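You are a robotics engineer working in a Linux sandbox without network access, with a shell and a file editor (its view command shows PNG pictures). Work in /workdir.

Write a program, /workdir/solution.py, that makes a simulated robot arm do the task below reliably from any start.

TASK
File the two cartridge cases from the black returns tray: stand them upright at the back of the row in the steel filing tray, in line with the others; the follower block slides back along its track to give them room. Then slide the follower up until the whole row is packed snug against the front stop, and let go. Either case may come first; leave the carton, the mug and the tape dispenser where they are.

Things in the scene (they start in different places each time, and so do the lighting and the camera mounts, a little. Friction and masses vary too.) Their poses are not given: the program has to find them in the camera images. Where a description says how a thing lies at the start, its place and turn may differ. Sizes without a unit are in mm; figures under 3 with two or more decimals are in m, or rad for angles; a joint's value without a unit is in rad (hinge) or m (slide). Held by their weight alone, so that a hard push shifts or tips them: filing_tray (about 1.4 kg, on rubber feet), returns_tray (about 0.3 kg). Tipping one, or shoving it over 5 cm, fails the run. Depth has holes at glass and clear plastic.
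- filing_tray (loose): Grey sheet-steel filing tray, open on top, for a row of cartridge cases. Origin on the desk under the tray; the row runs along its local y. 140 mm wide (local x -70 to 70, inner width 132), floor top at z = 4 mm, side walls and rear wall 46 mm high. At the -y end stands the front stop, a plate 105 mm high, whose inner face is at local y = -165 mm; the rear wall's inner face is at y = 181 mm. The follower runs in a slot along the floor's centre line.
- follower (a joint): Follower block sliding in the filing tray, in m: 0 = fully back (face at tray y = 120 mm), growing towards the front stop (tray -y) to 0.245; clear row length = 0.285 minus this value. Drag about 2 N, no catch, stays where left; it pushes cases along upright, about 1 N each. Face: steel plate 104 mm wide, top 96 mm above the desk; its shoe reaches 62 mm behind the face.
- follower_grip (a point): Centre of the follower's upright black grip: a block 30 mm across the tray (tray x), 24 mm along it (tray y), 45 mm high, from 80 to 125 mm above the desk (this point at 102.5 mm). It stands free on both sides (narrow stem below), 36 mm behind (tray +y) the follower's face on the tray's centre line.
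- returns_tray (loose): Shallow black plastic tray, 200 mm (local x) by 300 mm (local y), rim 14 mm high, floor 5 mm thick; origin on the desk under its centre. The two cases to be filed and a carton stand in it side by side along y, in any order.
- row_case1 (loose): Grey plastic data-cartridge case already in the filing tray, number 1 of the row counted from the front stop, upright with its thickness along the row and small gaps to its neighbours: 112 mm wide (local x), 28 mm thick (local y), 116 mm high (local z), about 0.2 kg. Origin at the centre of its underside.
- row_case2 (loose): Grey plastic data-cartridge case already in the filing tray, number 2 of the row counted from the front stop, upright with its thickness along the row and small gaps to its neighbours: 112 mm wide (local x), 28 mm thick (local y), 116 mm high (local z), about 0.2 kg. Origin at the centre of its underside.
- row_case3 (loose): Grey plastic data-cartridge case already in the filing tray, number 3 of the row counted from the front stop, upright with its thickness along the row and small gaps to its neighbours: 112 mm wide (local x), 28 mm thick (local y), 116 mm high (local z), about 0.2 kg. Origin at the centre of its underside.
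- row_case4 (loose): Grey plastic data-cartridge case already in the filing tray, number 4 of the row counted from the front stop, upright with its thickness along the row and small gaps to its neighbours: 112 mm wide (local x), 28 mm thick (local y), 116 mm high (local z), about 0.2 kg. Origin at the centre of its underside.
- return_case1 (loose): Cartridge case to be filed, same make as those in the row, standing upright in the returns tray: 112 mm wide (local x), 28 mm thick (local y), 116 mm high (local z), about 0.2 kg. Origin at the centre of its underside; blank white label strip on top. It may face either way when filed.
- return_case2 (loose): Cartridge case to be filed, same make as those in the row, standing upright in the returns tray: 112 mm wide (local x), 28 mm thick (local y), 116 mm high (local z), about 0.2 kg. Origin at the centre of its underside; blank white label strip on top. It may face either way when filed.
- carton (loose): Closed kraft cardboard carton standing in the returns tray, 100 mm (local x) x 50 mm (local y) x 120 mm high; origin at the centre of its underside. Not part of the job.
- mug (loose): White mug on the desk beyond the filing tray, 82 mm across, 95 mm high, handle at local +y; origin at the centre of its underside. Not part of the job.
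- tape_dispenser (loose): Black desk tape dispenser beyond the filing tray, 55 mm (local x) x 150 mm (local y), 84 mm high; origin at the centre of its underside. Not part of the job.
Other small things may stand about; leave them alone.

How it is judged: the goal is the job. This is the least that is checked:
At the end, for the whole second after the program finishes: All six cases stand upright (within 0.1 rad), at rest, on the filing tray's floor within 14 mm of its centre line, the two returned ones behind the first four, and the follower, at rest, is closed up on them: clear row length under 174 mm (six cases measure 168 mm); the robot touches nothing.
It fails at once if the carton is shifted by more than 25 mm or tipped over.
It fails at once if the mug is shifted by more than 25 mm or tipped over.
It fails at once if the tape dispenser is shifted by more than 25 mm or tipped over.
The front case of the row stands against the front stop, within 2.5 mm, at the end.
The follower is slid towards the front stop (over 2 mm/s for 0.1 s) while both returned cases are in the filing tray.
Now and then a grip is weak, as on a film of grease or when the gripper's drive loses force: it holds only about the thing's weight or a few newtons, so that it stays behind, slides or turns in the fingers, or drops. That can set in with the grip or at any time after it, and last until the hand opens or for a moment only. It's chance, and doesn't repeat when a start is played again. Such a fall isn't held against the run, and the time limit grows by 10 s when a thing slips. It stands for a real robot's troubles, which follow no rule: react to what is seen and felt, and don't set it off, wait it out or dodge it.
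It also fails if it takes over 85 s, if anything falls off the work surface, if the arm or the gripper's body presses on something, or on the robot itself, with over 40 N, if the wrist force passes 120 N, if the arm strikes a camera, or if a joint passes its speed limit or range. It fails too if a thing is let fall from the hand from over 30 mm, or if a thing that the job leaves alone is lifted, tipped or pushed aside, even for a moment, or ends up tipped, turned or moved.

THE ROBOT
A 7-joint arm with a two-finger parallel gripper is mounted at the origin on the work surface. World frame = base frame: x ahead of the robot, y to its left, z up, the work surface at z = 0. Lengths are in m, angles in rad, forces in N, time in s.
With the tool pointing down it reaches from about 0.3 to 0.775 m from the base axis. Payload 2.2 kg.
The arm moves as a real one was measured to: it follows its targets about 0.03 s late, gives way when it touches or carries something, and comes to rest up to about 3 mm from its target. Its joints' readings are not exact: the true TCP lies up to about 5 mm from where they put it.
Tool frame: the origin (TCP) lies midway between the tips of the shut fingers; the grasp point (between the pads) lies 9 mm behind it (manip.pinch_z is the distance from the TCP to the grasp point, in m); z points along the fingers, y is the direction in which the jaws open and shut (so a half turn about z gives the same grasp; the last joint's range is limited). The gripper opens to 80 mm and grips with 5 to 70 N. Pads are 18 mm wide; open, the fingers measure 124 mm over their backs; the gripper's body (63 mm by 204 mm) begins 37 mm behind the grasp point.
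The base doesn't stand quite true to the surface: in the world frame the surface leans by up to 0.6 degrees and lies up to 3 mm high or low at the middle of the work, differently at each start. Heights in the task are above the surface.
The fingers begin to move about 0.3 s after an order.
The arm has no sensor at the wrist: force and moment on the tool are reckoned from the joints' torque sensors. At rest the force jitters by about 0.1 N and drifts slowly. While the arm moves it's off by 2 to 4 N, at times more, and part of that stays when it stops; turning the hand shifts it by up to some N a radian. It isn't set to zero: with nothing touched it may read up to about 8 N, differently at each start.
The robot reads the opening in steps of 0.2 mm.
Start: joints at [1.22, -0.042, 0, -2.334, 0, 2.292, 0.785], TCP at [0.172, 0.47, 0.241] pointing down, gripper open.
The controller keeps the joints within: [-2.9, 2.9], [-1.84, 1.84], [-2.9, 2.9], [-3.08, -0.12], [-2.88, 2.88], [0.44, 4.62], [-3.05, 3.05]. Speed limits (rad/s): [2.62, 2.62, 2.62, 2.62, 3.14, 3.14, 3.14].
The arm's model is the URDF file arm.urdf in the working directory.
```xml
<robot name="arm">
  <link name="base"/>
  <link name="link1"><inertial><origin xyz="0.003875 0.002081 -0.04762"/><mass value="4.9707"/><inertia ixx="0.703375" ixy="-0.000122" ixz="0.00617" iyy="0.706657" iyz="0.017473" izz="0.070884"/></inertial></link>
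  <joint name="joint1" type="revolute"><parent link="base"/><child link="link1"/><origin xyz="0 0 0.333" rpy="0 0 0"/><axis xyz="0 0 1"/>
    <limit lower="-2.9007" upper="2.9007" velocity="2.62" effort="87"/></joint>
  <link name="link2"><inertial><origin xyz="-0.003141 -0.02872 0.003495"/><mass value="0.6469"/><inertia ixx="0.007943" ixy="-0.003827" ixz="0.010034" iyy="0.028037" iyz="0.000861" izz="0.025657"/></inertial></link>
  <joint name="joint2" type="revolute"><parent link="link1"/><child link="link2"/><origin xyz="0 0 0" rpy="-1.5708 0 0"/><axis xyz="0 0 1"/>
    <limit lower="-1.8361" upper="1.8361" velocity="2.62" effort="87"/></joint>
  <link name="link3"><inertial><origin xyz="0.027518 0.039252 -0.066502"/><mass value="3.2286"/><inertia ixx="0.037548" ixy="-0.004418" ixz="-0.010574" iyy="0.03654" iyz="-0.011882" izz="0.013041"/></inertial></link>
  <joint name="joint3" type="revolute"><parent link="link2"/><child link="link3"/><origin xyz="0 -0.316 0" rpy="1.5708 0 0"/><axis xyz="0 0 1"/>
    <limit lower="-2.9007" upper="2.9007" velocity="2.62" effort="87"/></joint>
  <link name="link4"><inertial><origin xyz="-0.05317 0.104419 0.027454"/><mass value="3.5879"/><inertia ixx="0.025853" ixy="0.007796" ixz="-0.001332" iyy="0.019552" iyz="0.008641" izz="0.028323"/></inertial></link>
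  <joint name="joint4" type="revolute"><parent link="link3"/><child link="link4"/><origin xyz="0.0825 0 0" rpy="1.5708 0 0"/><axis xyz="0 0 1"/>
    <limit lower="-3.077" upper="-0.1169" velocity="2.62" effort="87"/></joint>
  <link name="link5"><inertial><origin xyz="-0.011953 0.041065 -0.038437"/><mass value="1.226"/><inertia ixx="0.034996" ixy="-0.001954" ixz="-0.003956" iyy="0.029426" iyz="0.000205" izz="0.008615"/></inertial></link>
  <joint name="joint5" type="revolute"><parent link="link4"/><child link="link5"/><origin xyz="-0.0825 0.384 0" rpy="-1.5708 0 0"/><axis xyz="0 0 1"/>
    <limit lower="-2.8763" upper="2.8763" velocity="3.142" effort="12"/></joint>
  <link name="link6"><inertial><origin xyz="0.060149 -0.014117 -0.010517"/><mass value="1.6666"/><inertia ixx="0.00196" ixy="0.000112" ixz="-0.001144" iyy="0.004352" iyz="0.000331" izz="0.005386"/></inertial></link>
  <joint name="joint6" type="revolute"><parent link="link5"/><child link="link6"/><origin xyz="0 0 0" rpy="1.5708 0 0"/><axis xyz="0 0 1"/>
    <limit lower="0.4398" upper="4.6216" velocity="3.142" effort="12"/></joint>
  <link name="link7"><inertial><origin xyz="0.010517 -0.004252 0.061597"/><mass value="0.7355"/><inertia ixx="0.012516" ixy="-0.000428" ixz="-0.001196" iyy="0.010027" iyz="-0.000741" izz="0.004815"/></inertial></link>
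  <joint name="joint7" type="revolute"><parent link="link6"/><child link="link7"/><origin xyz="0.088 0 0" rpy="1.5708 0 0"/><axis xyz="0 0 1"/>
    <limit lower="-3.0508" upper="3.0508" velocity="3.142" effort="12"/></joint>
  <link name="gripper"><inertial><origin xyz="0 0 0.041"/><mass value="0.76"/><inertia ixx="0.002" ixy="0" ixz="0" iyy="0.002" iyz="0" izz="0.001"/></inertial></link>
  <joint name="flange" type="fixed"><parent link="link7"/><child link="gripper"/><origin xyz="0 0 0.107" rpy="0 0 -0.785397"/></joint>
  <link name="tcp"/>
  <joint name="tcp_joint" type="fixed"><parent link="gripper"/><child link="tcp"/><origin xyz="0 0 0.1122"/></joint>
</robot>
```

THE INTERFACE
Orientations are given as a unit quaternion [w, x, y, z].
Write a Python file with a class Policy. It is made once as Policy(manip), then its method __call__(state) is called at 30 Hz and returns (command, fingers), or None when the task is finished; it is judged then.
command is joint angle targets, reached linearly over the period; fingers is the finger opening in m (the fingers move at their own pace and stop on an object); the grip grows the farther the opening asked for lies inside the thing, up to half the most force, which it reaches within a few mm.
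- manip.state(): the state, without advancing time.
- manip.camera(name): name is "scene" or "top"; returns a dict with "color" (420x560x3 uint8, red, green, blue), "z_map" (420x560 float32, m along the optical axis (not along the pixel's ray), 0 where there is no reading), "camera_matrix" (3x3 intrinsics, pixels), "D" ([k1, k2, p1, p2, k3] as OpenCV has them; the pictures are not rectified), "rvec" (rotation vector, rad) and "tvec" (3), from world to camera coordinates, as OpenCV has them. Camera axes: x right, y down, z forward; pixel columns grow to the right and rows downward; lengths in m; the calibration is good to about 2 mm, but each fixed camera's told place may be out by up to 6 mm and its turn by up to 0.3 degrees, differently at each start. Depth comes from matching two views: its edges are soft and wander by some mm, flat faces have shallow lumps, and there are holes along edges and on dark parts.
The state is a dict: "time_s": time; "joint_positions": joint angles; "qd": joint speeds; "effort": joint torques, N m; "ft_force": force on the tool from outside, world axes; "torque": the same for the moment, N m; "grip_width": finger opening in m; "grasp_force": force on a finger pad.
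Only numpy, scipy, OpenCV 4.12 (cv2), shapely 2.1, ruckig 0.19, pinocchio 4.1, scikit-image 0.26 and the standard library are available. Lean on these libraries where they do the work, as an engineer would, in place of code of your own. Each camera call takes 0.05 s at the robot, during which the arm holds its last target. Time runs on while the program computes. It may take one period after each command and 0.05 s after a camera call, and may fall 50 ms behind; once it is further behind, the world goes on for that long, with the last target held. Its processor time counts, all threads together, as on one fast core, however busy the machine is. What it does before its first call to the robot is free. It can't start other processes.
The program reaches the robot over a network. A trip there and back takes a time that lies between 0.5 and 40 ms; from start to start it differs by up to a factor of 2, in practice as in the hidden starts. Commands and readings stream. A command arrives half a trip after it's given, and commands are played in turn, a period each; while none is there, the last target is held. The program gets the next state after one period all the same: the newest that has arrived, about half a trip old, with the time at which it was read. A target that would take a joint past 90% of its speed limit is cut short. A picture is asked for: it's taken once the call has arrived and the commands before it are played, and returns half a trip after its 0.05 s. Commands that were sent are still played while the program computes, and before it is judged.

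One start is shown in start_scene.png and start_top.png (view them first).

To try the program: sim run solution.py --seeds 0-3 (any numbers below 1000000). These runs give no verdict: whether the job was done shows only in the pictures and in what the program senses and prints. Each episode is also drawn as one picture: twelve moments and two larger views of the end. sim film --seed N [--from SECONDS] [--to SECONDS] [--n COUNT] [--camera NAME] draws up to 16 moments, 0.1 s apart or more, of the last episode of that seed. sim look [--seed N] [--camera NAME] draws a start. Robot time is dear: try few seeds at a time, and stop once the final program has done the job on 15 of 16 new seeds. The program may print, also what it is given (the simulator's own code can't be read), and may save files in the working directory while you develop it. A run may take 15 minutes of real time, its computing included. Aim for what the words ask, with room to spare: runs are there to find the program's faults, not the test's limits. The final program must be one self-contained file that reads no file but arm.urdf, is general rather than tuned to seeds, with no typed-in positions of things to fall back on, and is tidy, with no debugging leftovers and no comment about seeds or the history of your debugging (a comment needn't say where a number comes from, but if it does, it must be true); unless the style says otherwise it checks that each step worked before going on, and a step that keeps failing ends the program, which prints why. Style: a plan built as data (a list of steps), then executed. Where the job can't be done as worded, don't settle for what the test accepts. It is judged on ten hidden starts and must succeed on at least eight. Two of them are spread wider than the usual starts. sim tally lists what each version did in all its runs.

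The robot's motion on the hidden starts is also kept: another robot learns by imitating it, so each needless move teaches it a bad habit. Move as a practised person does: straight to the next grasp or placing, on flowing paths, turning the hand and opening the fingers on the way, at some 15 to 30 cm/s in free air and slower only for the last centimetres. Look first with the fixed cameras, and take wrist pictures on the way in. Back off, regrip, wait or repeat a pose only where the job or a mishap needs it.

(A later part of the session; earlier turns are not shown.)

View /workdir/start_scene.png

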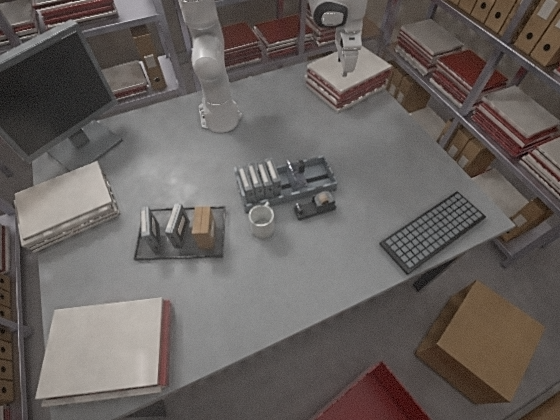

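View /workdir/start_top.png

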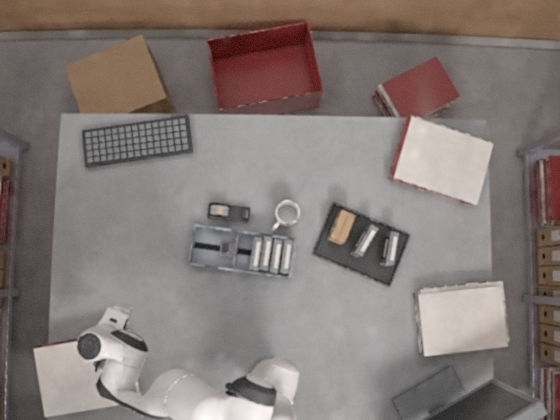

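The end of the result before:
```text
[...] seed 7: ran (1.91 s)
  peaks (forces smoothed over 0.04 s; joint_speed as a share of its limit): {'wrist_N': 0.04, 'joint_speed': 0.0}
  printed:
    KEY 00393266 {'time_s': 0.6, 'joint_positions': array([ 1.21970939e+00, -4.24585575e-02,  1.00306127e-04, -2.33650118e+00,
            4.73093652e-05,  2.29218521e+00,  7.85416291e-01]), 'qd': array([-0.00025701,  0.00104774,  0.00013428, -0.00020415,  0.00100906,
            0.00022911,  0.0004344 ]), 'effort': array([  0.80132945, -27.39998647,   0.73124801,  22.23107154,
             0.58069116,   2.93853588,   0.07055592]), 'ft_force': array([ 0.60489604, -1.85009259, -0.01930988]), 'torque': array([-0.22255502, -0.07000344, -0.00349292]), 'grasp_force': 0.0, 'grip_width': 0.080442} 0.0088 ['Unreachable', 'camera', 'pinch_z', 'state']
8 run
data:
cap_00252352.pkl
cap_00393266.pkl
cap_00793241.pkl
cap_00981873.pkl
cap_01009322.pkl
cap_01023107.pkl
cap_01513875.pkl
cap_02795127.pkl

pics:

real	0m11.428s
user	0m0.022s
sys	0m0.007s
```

```bash
cd /workdir; i=0; for k in 00252352 02795127 01023107 00793241 00981873 01009322 01513875 00393266; do mv data/cap_$k.pkl data/s$i.pkl; i=$((i+1)); done
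cat > v1.py <<'E'
import pickle,numpy as np,cv2
np.set_printoptions(precision=4,suppress=True)
def cloud(f,z):
    v,u=np.mgrid[:420,:560]
    n=cv2.undistortPoints(np.stack([u,v],-1).reshape(-1,1,2).astype(np.float32),f['camera_matrix'],np.array(f['D'])).reshape(420,560,2)
    R=cv2.Rodrigues(np.array(f['rvec']))[0]
    P=np.dstack([n,np.ones((420,560))])*z[...,None]
    return (P-np.array(f['tvec']))@R
tiles=[]
for s in range(8):
    fr,st=pickle.load(open(f'data/s{s}.pkl','rb'))
    for n in fr:
        f=fr[n][0];R=cv2.Rodrigues(np.array(f['rvec']))[0]
        zs=np.array([g['z_map'] for g in fr[n]]); ok=(zs>0).all(0)
        print(s,n,-R.T@f['tvec'],f['camera_matrix'][0],f['D'],np.median(zs.std(0)[ok]),np.std([g['color'] for g in fr[n]],0).mean())
    c=np.mean([g['color'] for g in fr['top']],0).astype(np.uint8)
    tiles.append(cv2.resize(c[150:330,140:460,::-1],None,fx=2.5,fy=2.5,interpolation=cv2.INTER_CUBIC))
    if s==0:
        rows=[]
        for n,(a,b,c0,d) in (('top',(185,300,175,420)),('scene',(145,270,110,355))):
            zs=np.array([g['z_map'] for g in fr[n]]);z=zs.sum(0)/np.maximum((zs>0).sum(0),1)
            P=cloud(fr[n][0],z)
            h=cv2.applyColorMap(np.clip((P[...,2]+.01)/.15*255,0,255).astype(np.uint8),cv2.COLORMAP_TURBO);h[z==0]=0
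            c=np.mean([g['color'] for g in fr[n]],0).astype(np.uint8)[...,::-1]
            cv2.imwrite(f'pics/z_{n}.png',np.vstack([cv2.resize(c[a:b,c0:d],None,fx=6,fy=6,interpolation=cv2.INTER_CUBIC),cv2.resize(h[a:b,c0:d],None,fx=6,fy=6,interpolation=cv2.INTER_NEAREST)]))
cv2.imwrite('pics/all.png',np.vstack([np.hstack(tiles[i:i+2]) for i in range(0,8,2)]))
E
python3 v1.py
```

View /workdir/pics/all.png

View /workdir/pics/z_top.png

View /workdir/pics/z_scene.png

```text
0 top [ 0.3636 -0.0097  1.8914] [530.7078   0.     276.0137] [-0.1107  0.      0.      0.      0.    ] 0.004913525 1.4605764005726949
0 scene [ 1.1028 -0.2408  1.0156] [323.6166   0.     279.1039] [-0.0291  0.      0.      0.      0.    ] 0.0023083463 2.855871227838935
1 top [0.3616 0.0125 1.9117] [530.7078   0.     276.0137] [-0.1107  0.      0.      0.      0.    ] 0.0049742404 1.4227620816169575
1 scene [ 1.1135 -0.2561  0.9717] [323.6166   0.     279.1039] [-0.0291  0.      0.      0.      0.    ] 0.0022505983 2.619020824758668
2 top [0.3538 0.0151 1.9143] [530.7078   0.     276.0137] [-0.1107  0.      0.      0.      0.    ] 0.0050390204 1.7168868203835257
2 scene [ 1.1202 -0.2359  0.9988] [323.6166   0.     279.1039] [-0.0291  0.      0.      0.      0.    ] 0.0023351908 2.837739617754774
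3 top [0.3512 0.0061 1.9115] [530.7078   0.     276.0137] [-0.1107  0.      0.      0.      0.    ] 0.0049820654 1.5724351161790078
3 scene [ 1.1112 -0.2473  1.0036] [323.6166   0.     279.1039] [-0.0291  0.      0.      0.      0.    ] 0.002323127 2.7170188771979285
4 top [0.3581 0.0017 1.9176] [530.7078   0.     276.0137] [-0.1107  0.      0.      0.      0.    ] 0.0051169656 1.514083624845251
4 scene [ 1.1246 -0.2176  1.0013] [323.6166   0.     279.1039] [-0.0291  0.      0.      0.      0.    ] 0.002301649 2.743899266565402
5 top [0.3561 0.0069 1.9001] [530.7078   0.     276.0137] [-0.1107  0.      0.      0.      0.    ] 0.0049520456 1.672617652760249
5 scene [ 1.1091 -0.256   0.997 ] [323.6166   0.     279.1039] [-0.0291  0.      0.      0.      0.    ] 0.002285219 2.87957232471945
6 top [ 0.3965 -0.006   1.9071] [530.7078   0.     276.0137] [-0.1107  0.      0.      0.      0.    ] 0.004966963 1.601112479048817
6 scene [ 1.1114 -0.2427  1.0052] [323.6166   0.     279.1039] [-0.0291  0.      0.      0.      0.    ] 0.0023251853 2.721388229651698
7 top [ 0.3337 -0.0134  1.894 ] [530.7078   0.     276.0137] [-0.1107  0.      0.      0.      0.    ] 0.004957357 1.4811292630434065
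7 scene [ 1.0923 -0.2603  0.977 ] [323.6166   0.     279.1039] [-0.0291  0.      0.      0.      0.    ] 0.002224981 2.6830496097888026
```

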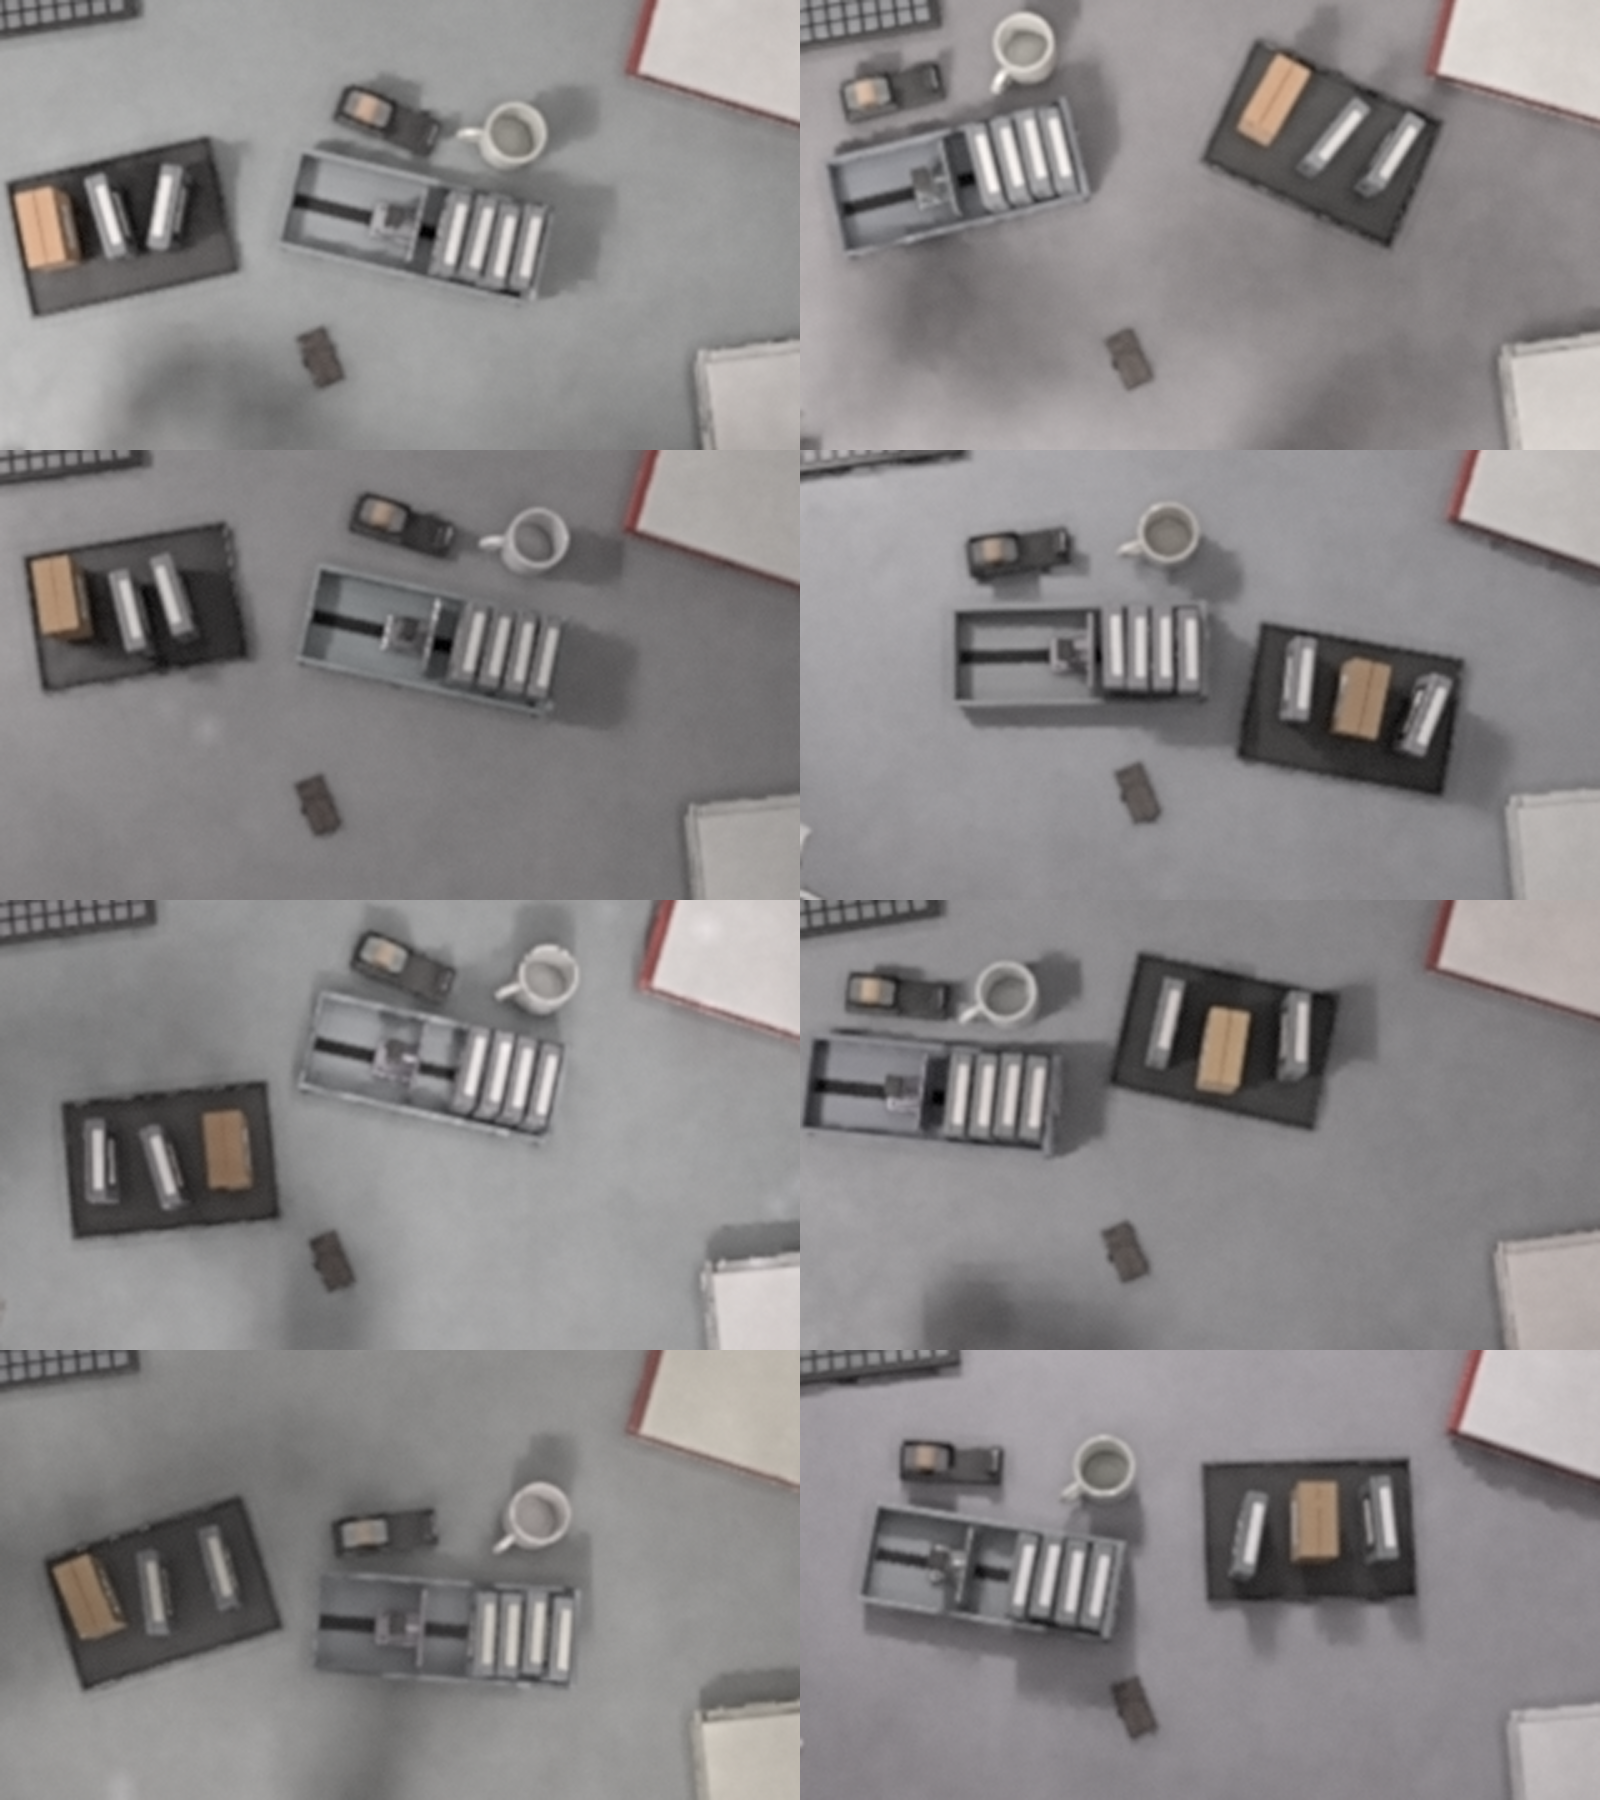

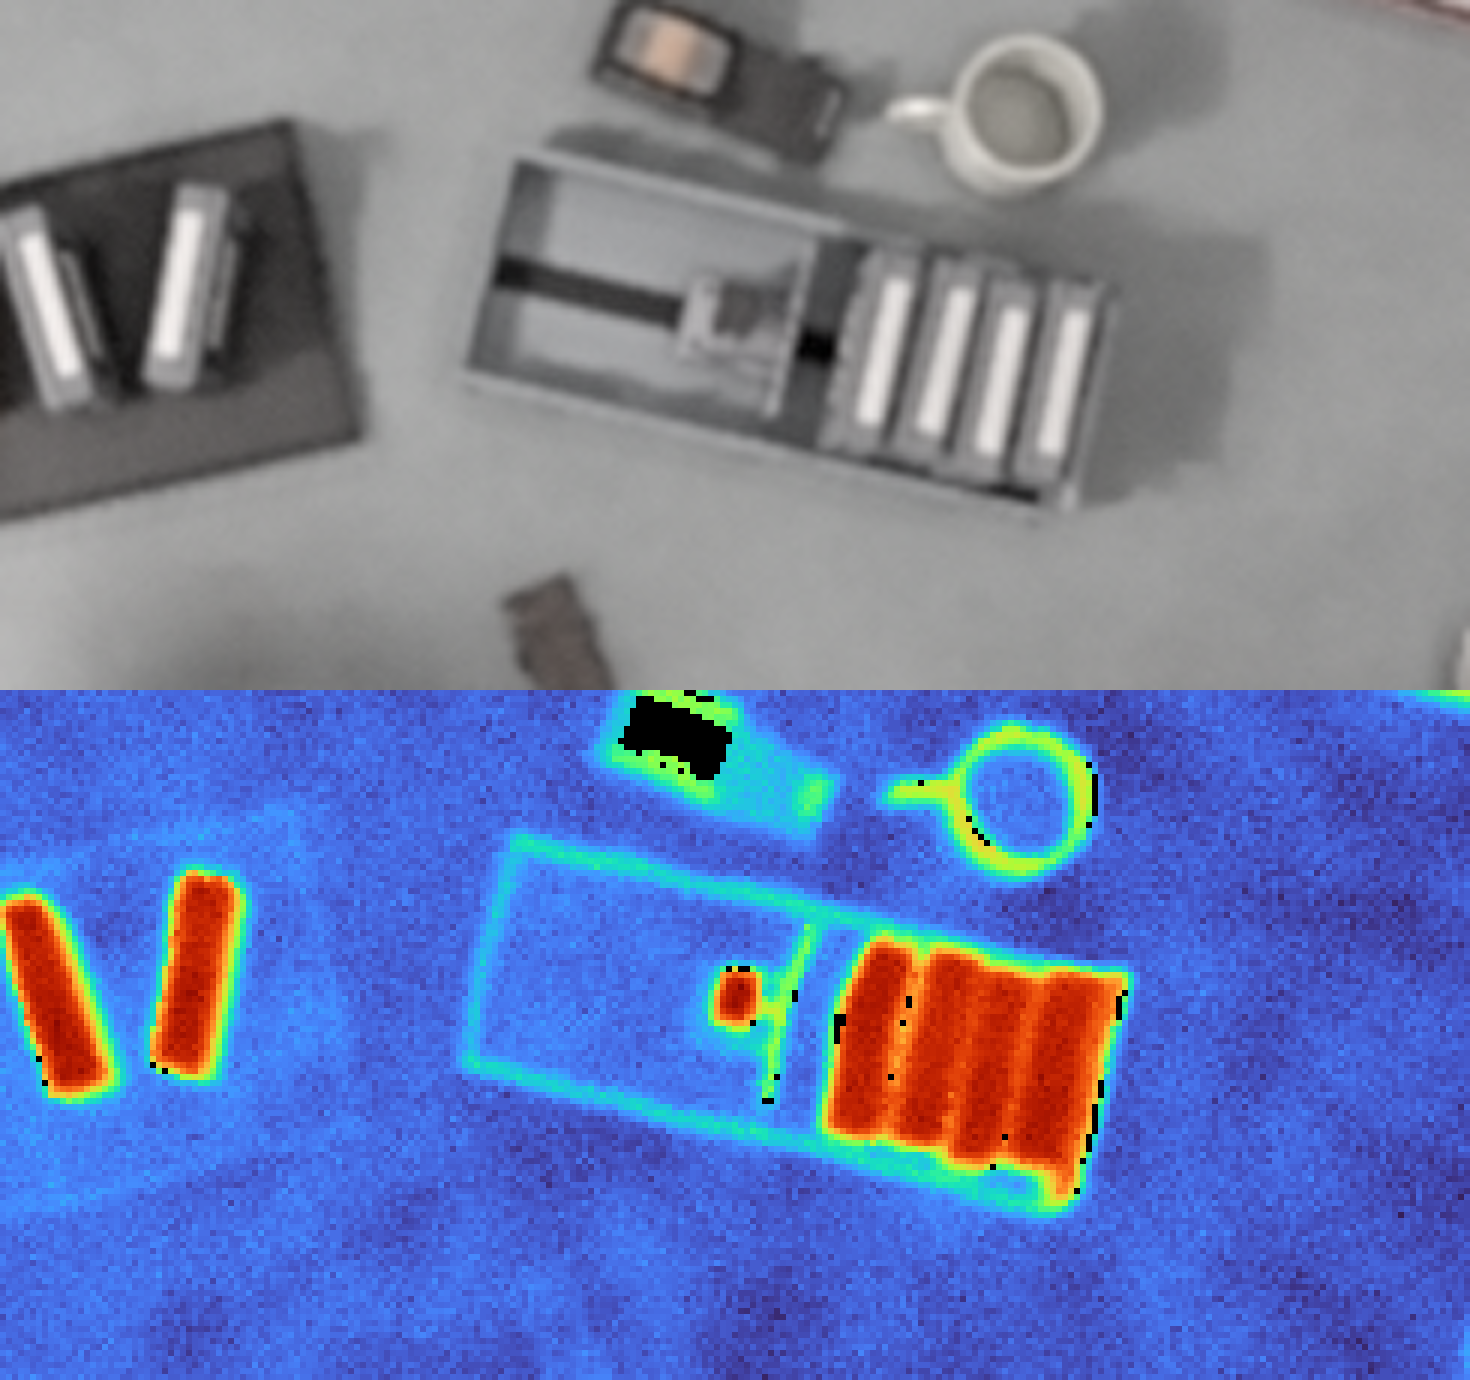

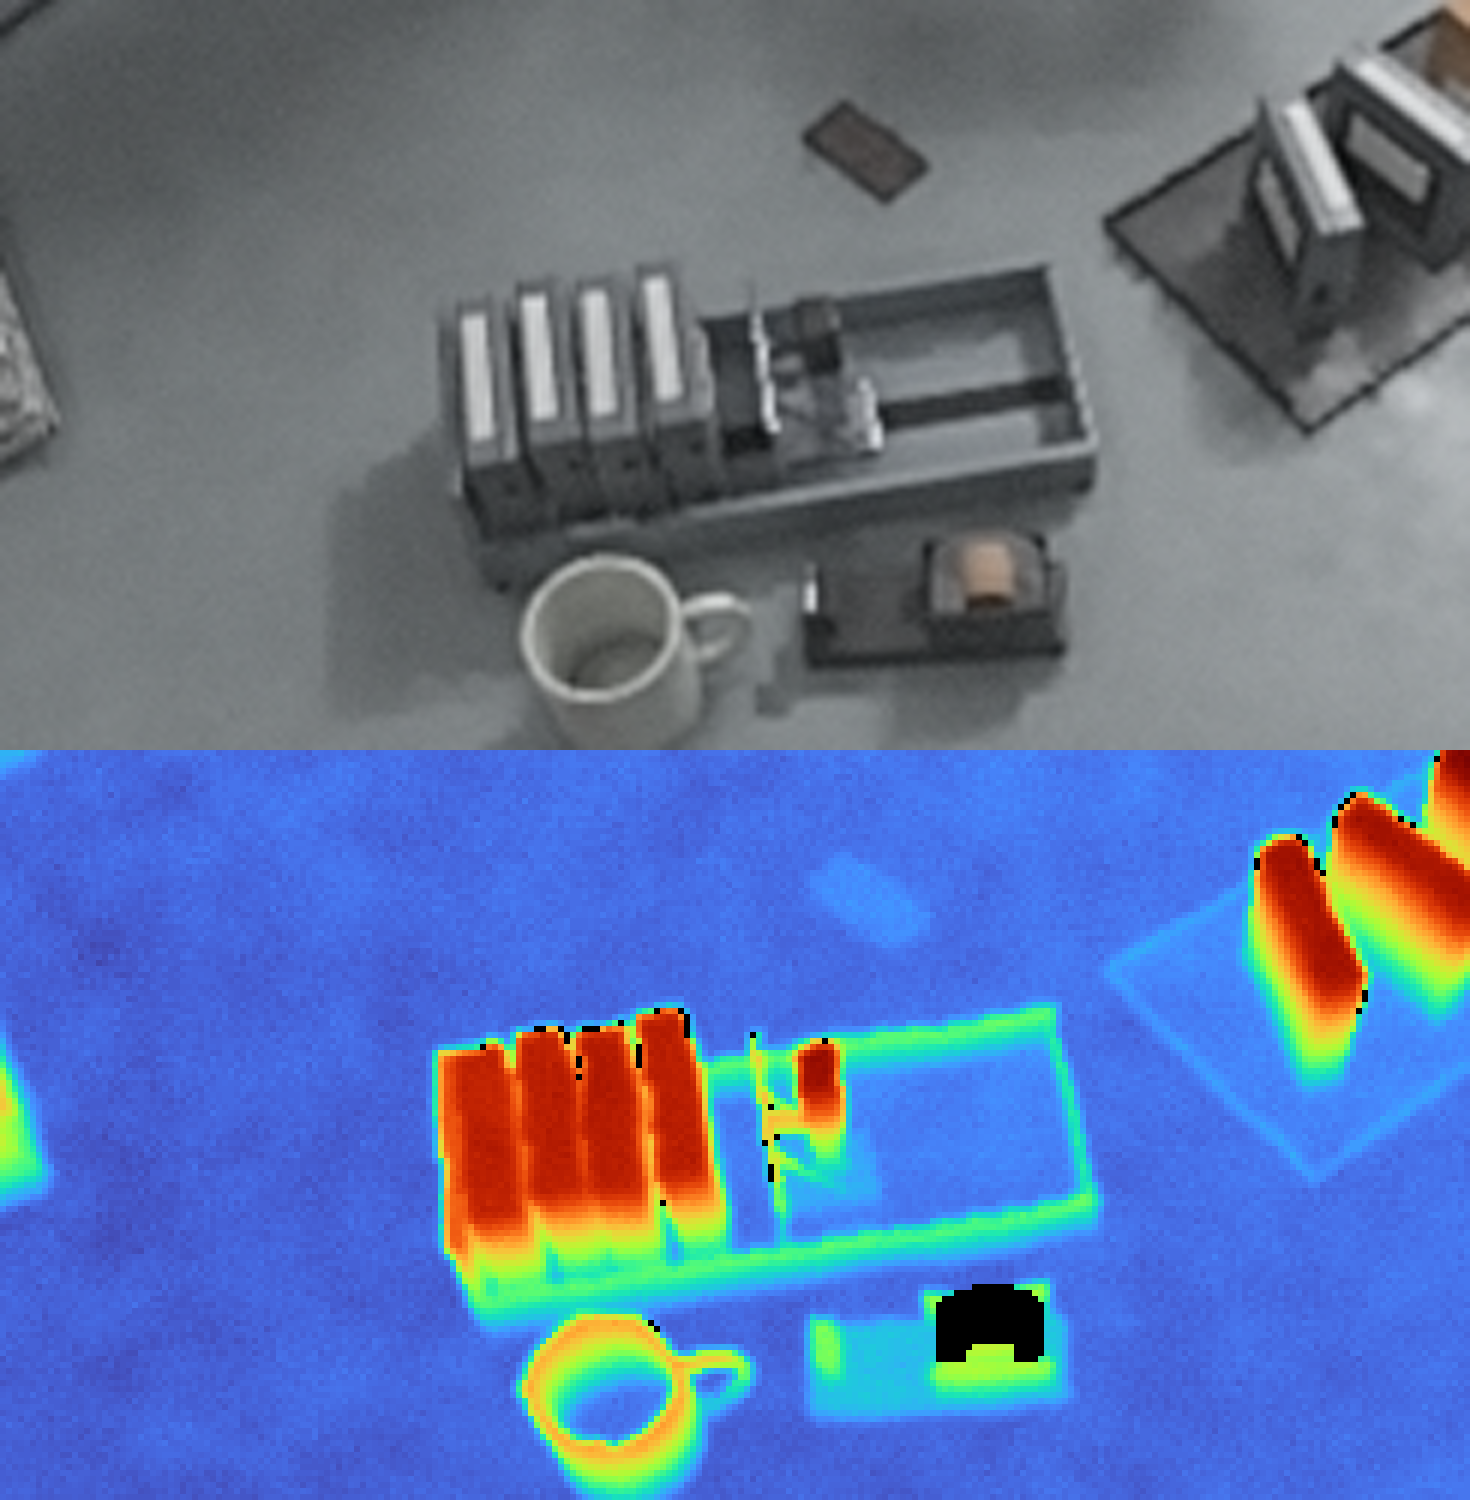

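```bash
cd /workdir; cat > v2.py <<'E'
import pickle,numpy as np,cv2,time
np.set_printoptions(precision=1,suppress=True,linewidth=150)
def cloud(f,z):
    v,u=np.mgrid[:420,:560]
    n=cv2.undistortPoints(np.stack([u,v],-1).reshape(-1,1,2).astype(np.float32),f['camera_matrix'],np.array(f['D'])).reshape(420,560,2)
    R=cv2.Rodrigues(np.array(f['rvec']))[0]
    P=np.dstack([n,np.ones((420,560))])*z[...,None]
    return (P-np.array(f['tvec']))@R
X,Y=np.meshgrid(np.arange(.25,.8,.002),np.arange(-.6,.6,.002),indexing='ij')
tiles=[]
for s in range(8):
    fr,st=pickle.load(open(f'data/s{s}.pkl','rb'))
    res={};row=[]
    for n in fr:
        f=fr[n][0]
        zs=np.array([g['z_map'] for g in fr[n]]);z=zs.sum(0)/np.maximum((zs>0).sum(0),1)
        P=cloud(f,z); m=(z>0)&(P[...,0]>.15)&(P[...,0]<.8)&(abs(P[...,1])<.6)&(abs(P[...,2])<.03)
        Q=P[m];A=np.c_[Q[:,:2],np.ones(len(Q))];k=np.ones(len(Q),bool)
        for t in (.012,.008,.006,.006):
            c=np.linalg.lstsq(A[k],Q[k,2],rcond=None)[0];k=abs(A@c-Q[:,2])<t
        h=P[...,2]-P[...,:2]@c[:2]-c[2];h[z==0]=0
        G=np.stack([X,Y,c[0]*X+c[1]*Y+c[2]+.1205],-1)
        uv=cv2.projectPoints(G.reshape(-1,3),np.array(f['rvec']),np.array(f['tvec']),f['camera_matrix'],np.array(f['D']))[0].reshape(*X.shape,2).astype(np.float32)
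        col=np.mean([g['color'] for g in fr[n]],0).astype(np.float32)
        g=cv2.remap(col.min(2),uv,None,cv2.INTER_LINEAR);H=cv2.remap(h.astype(np.float32),uv,None,cv2.INTER_LINEAR)
        tall=abs(H-.12)<.025
        gm=g*tall
        th=cv2.morphologyEx(g,cv2.MORPH_TOPHAT,cv2.getStructuringElement(cv2.MORPH_ELLIPSE,(13,13)))*tall
        mx=cv2.dilate(th,np.ones((15,15)))
        mk=(th>.5*mx)&(th>10)
        N,L=cv2.connectedComponents(mk.astype(np.uint8),connectivity=4);out=[]
        for i in range(1,N):
            mm=L==i
            if mm.sum()<120: continue
            p=np.c_[X[mm],Y[mm]];w,V=np.linalg.eigh(np.cov(p.T))
            if w[1]*12>.11**2 or w[1]*12<.06**2:continue
            out.append([*p.mean(0)*1e3,np.degrees(np.arctan(V[1,1]/V[0,1])),*np.sqrt(12*w)*1e3,H[mm].mean()*1e3,th[mm].mean(),g[mm].mean()])
        res[n]=np.array(sorted(out,key=lambda o:o[1]))
        print(s,n,'tilt mrad',c[:2]*1e3,'z mid',(c@[.5,0,1]*1e3).round(1),len(out))
        im=cv2.cvtColor(g.astype(np.uint8),cv2.COLOR_GRAY2BGR);im[mk,0]=0;row.append(im)
    if s<2 or len(res['top'])!=len(res['scene']): print(res['top']);print(res['scene'])
    if len(res['top'])==len(res['scene']): print((res['top']-res['scene'])[:,[0,1,2,5]].T)
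    tiles.append(np.hstack(row))
cv2.imwrite('pics/all.png',np.vstack(tiles))
E
python3 v2.py
```

View /workdir/pics/all.png

```text
0 top tilt mrad [-0.2  7.1] z mid 7.4 8
0 scene tilt mrad [-4.   8.6] z mid 10.0 7
[[ 464.1 -253.4  -13.2   13.5   81.3  121.6   76.5  198.7]
 [ 465.  -218.9  -12.8   14.    81.9  119.    82.6  201.4]
 [ 476.7 -188.3  -15.    13.6   81.5  118.8   78.4  199.6]
 [ 482.2 -153.5  -13.6   12.5   81.3  116.4   69.6  206.4]
 [ 523.2  236.4   -8.9   12.2   83.6  113.1   85.2  217.2]
 [ 511.3  309.9   17.1   13.1   81.1  119.4   79.9  216.9]
 [ 488.6  385.7   12.3   17.6   79.9  122.2   18.1  147.1]
 [ 492.7  415.1   12.9   17.2   93.8  118.7   20.4  149.5]]
[[ 456.4 -255.6  -13.1   12.1   80.2  119.2   81.6  180.2]
 [ 458.2 -221.4  -13.    12.7   81.2  119.1   91.6  184.4]
 [ 469.3 -190.4  -15.    12.9   81.   120.1   83.4  180.4]
 [ 475.3 -155.8  -14.1   12.7   80.6  117.6   87.3  183.7]
 [ 521.   235.5   -9.5   13.    97.3  118.4   73.3  195.6]
 [ 511.9  312.4   17.3   17.2   97.9  117.9   58.   195.6]
 [ 494.4  388.7   11.6   17.7   88.8  124.3   23.8  128.7]]
1 top tilt mrad [-8.6  5.3] z mid 6.2 8
1 scene tilt mrad [-5.3  1.7] z mid -2.9 8
[[ 582.6 -334.6  -34.2   13.    80.8  115.4   70.3  203.9]
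 [ 608.6 -256.   -41.1   11.4   81.4  114.3   69.4  209.6]
 [ 660.4 -182.7  -31.2   14.8   85.9  116.1   18.8  141.5]
 [ 670.1 -156.8  -32.    17.5   90.8  118.    18.4  141.7]
 [ 597.9  126.7   12.3   13.8   82.3  117.1   80.4  218.2]
 [ 596.8  159.9   12.3   13.8   81.7  120.1   76.1  217.2]
 [ 586.2  192.    13.6   14.4   81.1  121.2   78.7  217.9]
 [ 578.3  225.6   13.9   13.7   80.3  120.    78.3  222.6]]
[[ 590.  -347.8  -34.1   13.1   80.6  120.   102.8  199.1]
 [ 615.9 -269.4  -41.3   12.4   80.3  117.    95.   205.8]
 [ 661.1 -193.9  -30.4   18.3   63.5  119.    26.7  126.7]
 [ 675.5 -169.4  -32.7   21.1   76.4  122.8   23.8  124.2]
 [ 597.2  115.8    9.7   17.9   89.4  120.1   71.6  215.9]
 [ 596.5  148.9    9.6   16.9   92.6  119.1   85.9  215.3]
 [ 584.5  180.8   10.4   18.1   92.9  118.8   83.2  218.6]
 [ 580.8  214.1   13.5   14.    90.5  118.8   79.9  223.2]]
[[-7.4 -7.2 -0.7 -5.5  0.8  0.3  1.8 -2.4]
 [13.3 13.4 11.2 12.6 11.  11.  11.2 11.5]
 [-0.1  0.2 -0.9  0.7  2.6  2.7  3.2  0.5]
 [-4.6 -2.8 -2.9 -4.8 -3.   1.   2.4  1.2]]
2 top tilt mrad [6.8 7.8] z mid 4.7 6
2 scene tilt mrad [ 4.  11.7] z mid -2.6 7
[[ 526.7 -281.9  -12.    13.2   79.9  118.8   63.7  164.8]
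 [ 533.8 -249.2  -10.5   13.1   80.   119.7   65.4  166. ]
 [ 540.1 -216.1  -11.7   13.2   80.5  121.5   64.7  166.4]
 [ 546.3 -181.2  -12.3   12.5   79.2  118.9   58.9  172.2]
 [ 602.4  234.5   17.9   12.3   79.9  114.3   72.9  185.8]
 [ 583.8  287.2   15.2   13.4   81.   117.2   68.8  184.1]]
[[ 517.2 -278.9  -12.2   12.5   80.5  119.5   81.2  182.2]
 [ 524.2 -245.9  -10.7   12.7   80.3  118.    81.2  180.7]
 [ 530.8 -212.7  -12.1   13.    81.9  118.6   79.4  180.2]
 [ 537.  -177.9  -12.4   12.6   80.4  119.1   84.7  185.8]
 [ 595.3  239.4   18.9   12.2   79.6  113.2   78.4  199.9]
 [ 575.6  291.    15.3   13.5   80.   118.3   80.6  199.8]
 [ 600.1  381.2   12.1   16.2   91.   122.7   18.2  122.6]]
3 top tilt mrad [ 9.1 -0.7] z mid 0.1 7
3 scene tilt mrad [11.2  0.1] z mid -2.0 7
[[ -5.  -15.1  -5.5  -3.3  -4.   -1.8  -2. ]
 [ -5.1  -3.1  -4.1  -4.9  -4.4  -4.1  -4.2]
 [  0.2  -4.4   1.8   0.   -0.4   0.3   0.2]
 [ -1.3  -1.8  -2.7   2.    1.4  -2.1  -1.3]]
4 top tilt mrad [-6.7 -1.2] z mid 1.6 6
4 scene tilt mrad [-7.4 -1.2] z mid 9.7 6
[[ 2.8 -4.  -8.2 -2.8 -1.2  0.4]
 [-4.6 -1.5  0.6 -0.5  1.   1.3]
 [ 3.3  0.7 -0.  -0.9 -0.9 -0.5]
 [-0.4 -0.5  2.  -3.9  0.5 -0.6]]
5 top tilt mrad [2.3 9.4] z mid 2.1 8
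5 scene tilt mrad [-1.2  6.4] z mid 0.6 7
[[ 604.8 -215.9   -3.    11.1   79.6  112.1   67.3  182.1]
 [ 585.9 -126.5  -10.4   14.9   95.7  116.    17.1  122.3]
 [ 603.1  -97.9  -14.9   11.9   94.2  110.5   15.8  124.4]
 [ 627.2  -37.7  -13.2   13.4   81.2  118.1   67.6  180.5]
 [ 523.4  143.    -6.9   13.6   80.5  120.6   72.8  188.9]
 [ 526.9  177.5   -6.6   13.5   80.4  119.    74.5  189.7]
 [ 526.7  211.1   -6.2   13.5   82.   119.    77.5  192.5]
 [ 529.1  245.4   -6.    13.2   82.2  120.3   73.   193.9]]
[[ 610.5 -220.4   -3.9   13.    81.4  117.9   84.9  188.7]
 [ 598.7 -132.7   -5.9   21.9   75.9  120.2   25.9  120.2]
 [ 629.8  -40.5  -12.8   12.9   80.4  118.7   80.6  191. ]
 [ 524.4  139.7   -6.2   12.7   80.9  119.8   84.9  203.5]
 [ 526.8  174.6   -5.8   13.5   81.4  119.4   87.   202.3]
 [ 527.1  208.1   -5.9   13.6   81.3  119.8   90.5  205.1]
 [ 529.8  242.5   -5.2   13.    82.4  120.1   80.5  207.3]]
6 top tilt mrad [-7.  -1.6] z mid 7.6 8
6 scene tilt mrad [-4.7  1.3] z mid 0.4 6
[[ 416.4 -308.5   -4.    12.8   82.4  121.2   63.   191. ]
 [ 424.9 -272.5   -4.1   13.2   81.8  122.    61.9  183.9]
 [ 421.2 -238.2   -3.1   13.6   83.3  118.6   64.4  179.5]
 [ 423.6 -206.2   -3.3   12.3   83.5  119.2   55.4  176.4]
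 [ 509.6  154.9   16.3   12.6   81.4  119.1   49.5  143.5]
 [ 473.4  241.5    9.7   12.4   81.3  119.7   50.4  142.3]
 [ 483.7  327.5   25.8   15.4   80.   122.4   14.9   95.2]
 [ 480.3  361.    17.5   13.8   67.5  115.9   14.4   94.2]]
[[ 417.6 -304.6   -4.3   12.2   82.6  120.4   81.7  199.3]
 [ 426.  -268.7   -4.5   12.4   82.5  119.    77.6  198.1]
 [ 424.  -234.2   -2.9   12.3   82.9  119.7   61.3  190.4]
 [ 432.3 -202.7   -3.4   12.    94.5  119.7   52.2  181.9]
 [ 509.9  160.9   16.8   12.8   81.4  119.3   57.1  150.8]
 [ 475.8  248.6    9.3   12.8   81.5  120.9   55.6  146.8]]
7 top tilt mrad [9.  6.5] z mid 3.7 7
7 scene tilt mrad [2.7 8.4] z mid 0.8 8
[[ 577.6 -312.5    6.9   12.4   81.7  114.5   82.2  195. ]
 [ 589.8 -226.3   22.9   36.2   97.6  116.5   13.4  115.4]
 [ 554.6 -131.7  -10.4   10.6   82.5  112.7   79.6  197.7]
 [ 475.5   72.1   -8.    13.3   81.   117.5   77.1  192.1]
 [ 480.3  106.4   -6.6   14.    81.3  119.6   81.8  192.7]
 [ 487.5  139.9   -8.4   13.9   82.6  119.2   82.1  192. ]
 [ 487.4  174.1   -9.    13.2   80.6  118.2   74.8  195.9]]
[[ 574.  -309.2    6.2   13.    81.9  118.4   99.   185. ]
 [ 575.4 -233.7    1.8   14.9   77.7  120.9   19.9   99.9]
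 [ 581.8 -195.     0.7    7.5   86.8  116.1   20.5  101.7]
 [ 548.1 -128.5   -9.6   12.9   81.1  119.    90.6  186.4]
 [ 470.6   77.9   -8.7   12.9   79.5  119.7   88.2  185.8]
 [ 475.8  112.2   -6.9   13.4   81.4  120.6   92.4  186.1]
 [ 482.7  146.    -8.6   13.8   81.4  120.9   94.1  183.6]
 [ 482.4  180.4   -9.2   12.8   81.3  120.2   88.9  187.7]]
```

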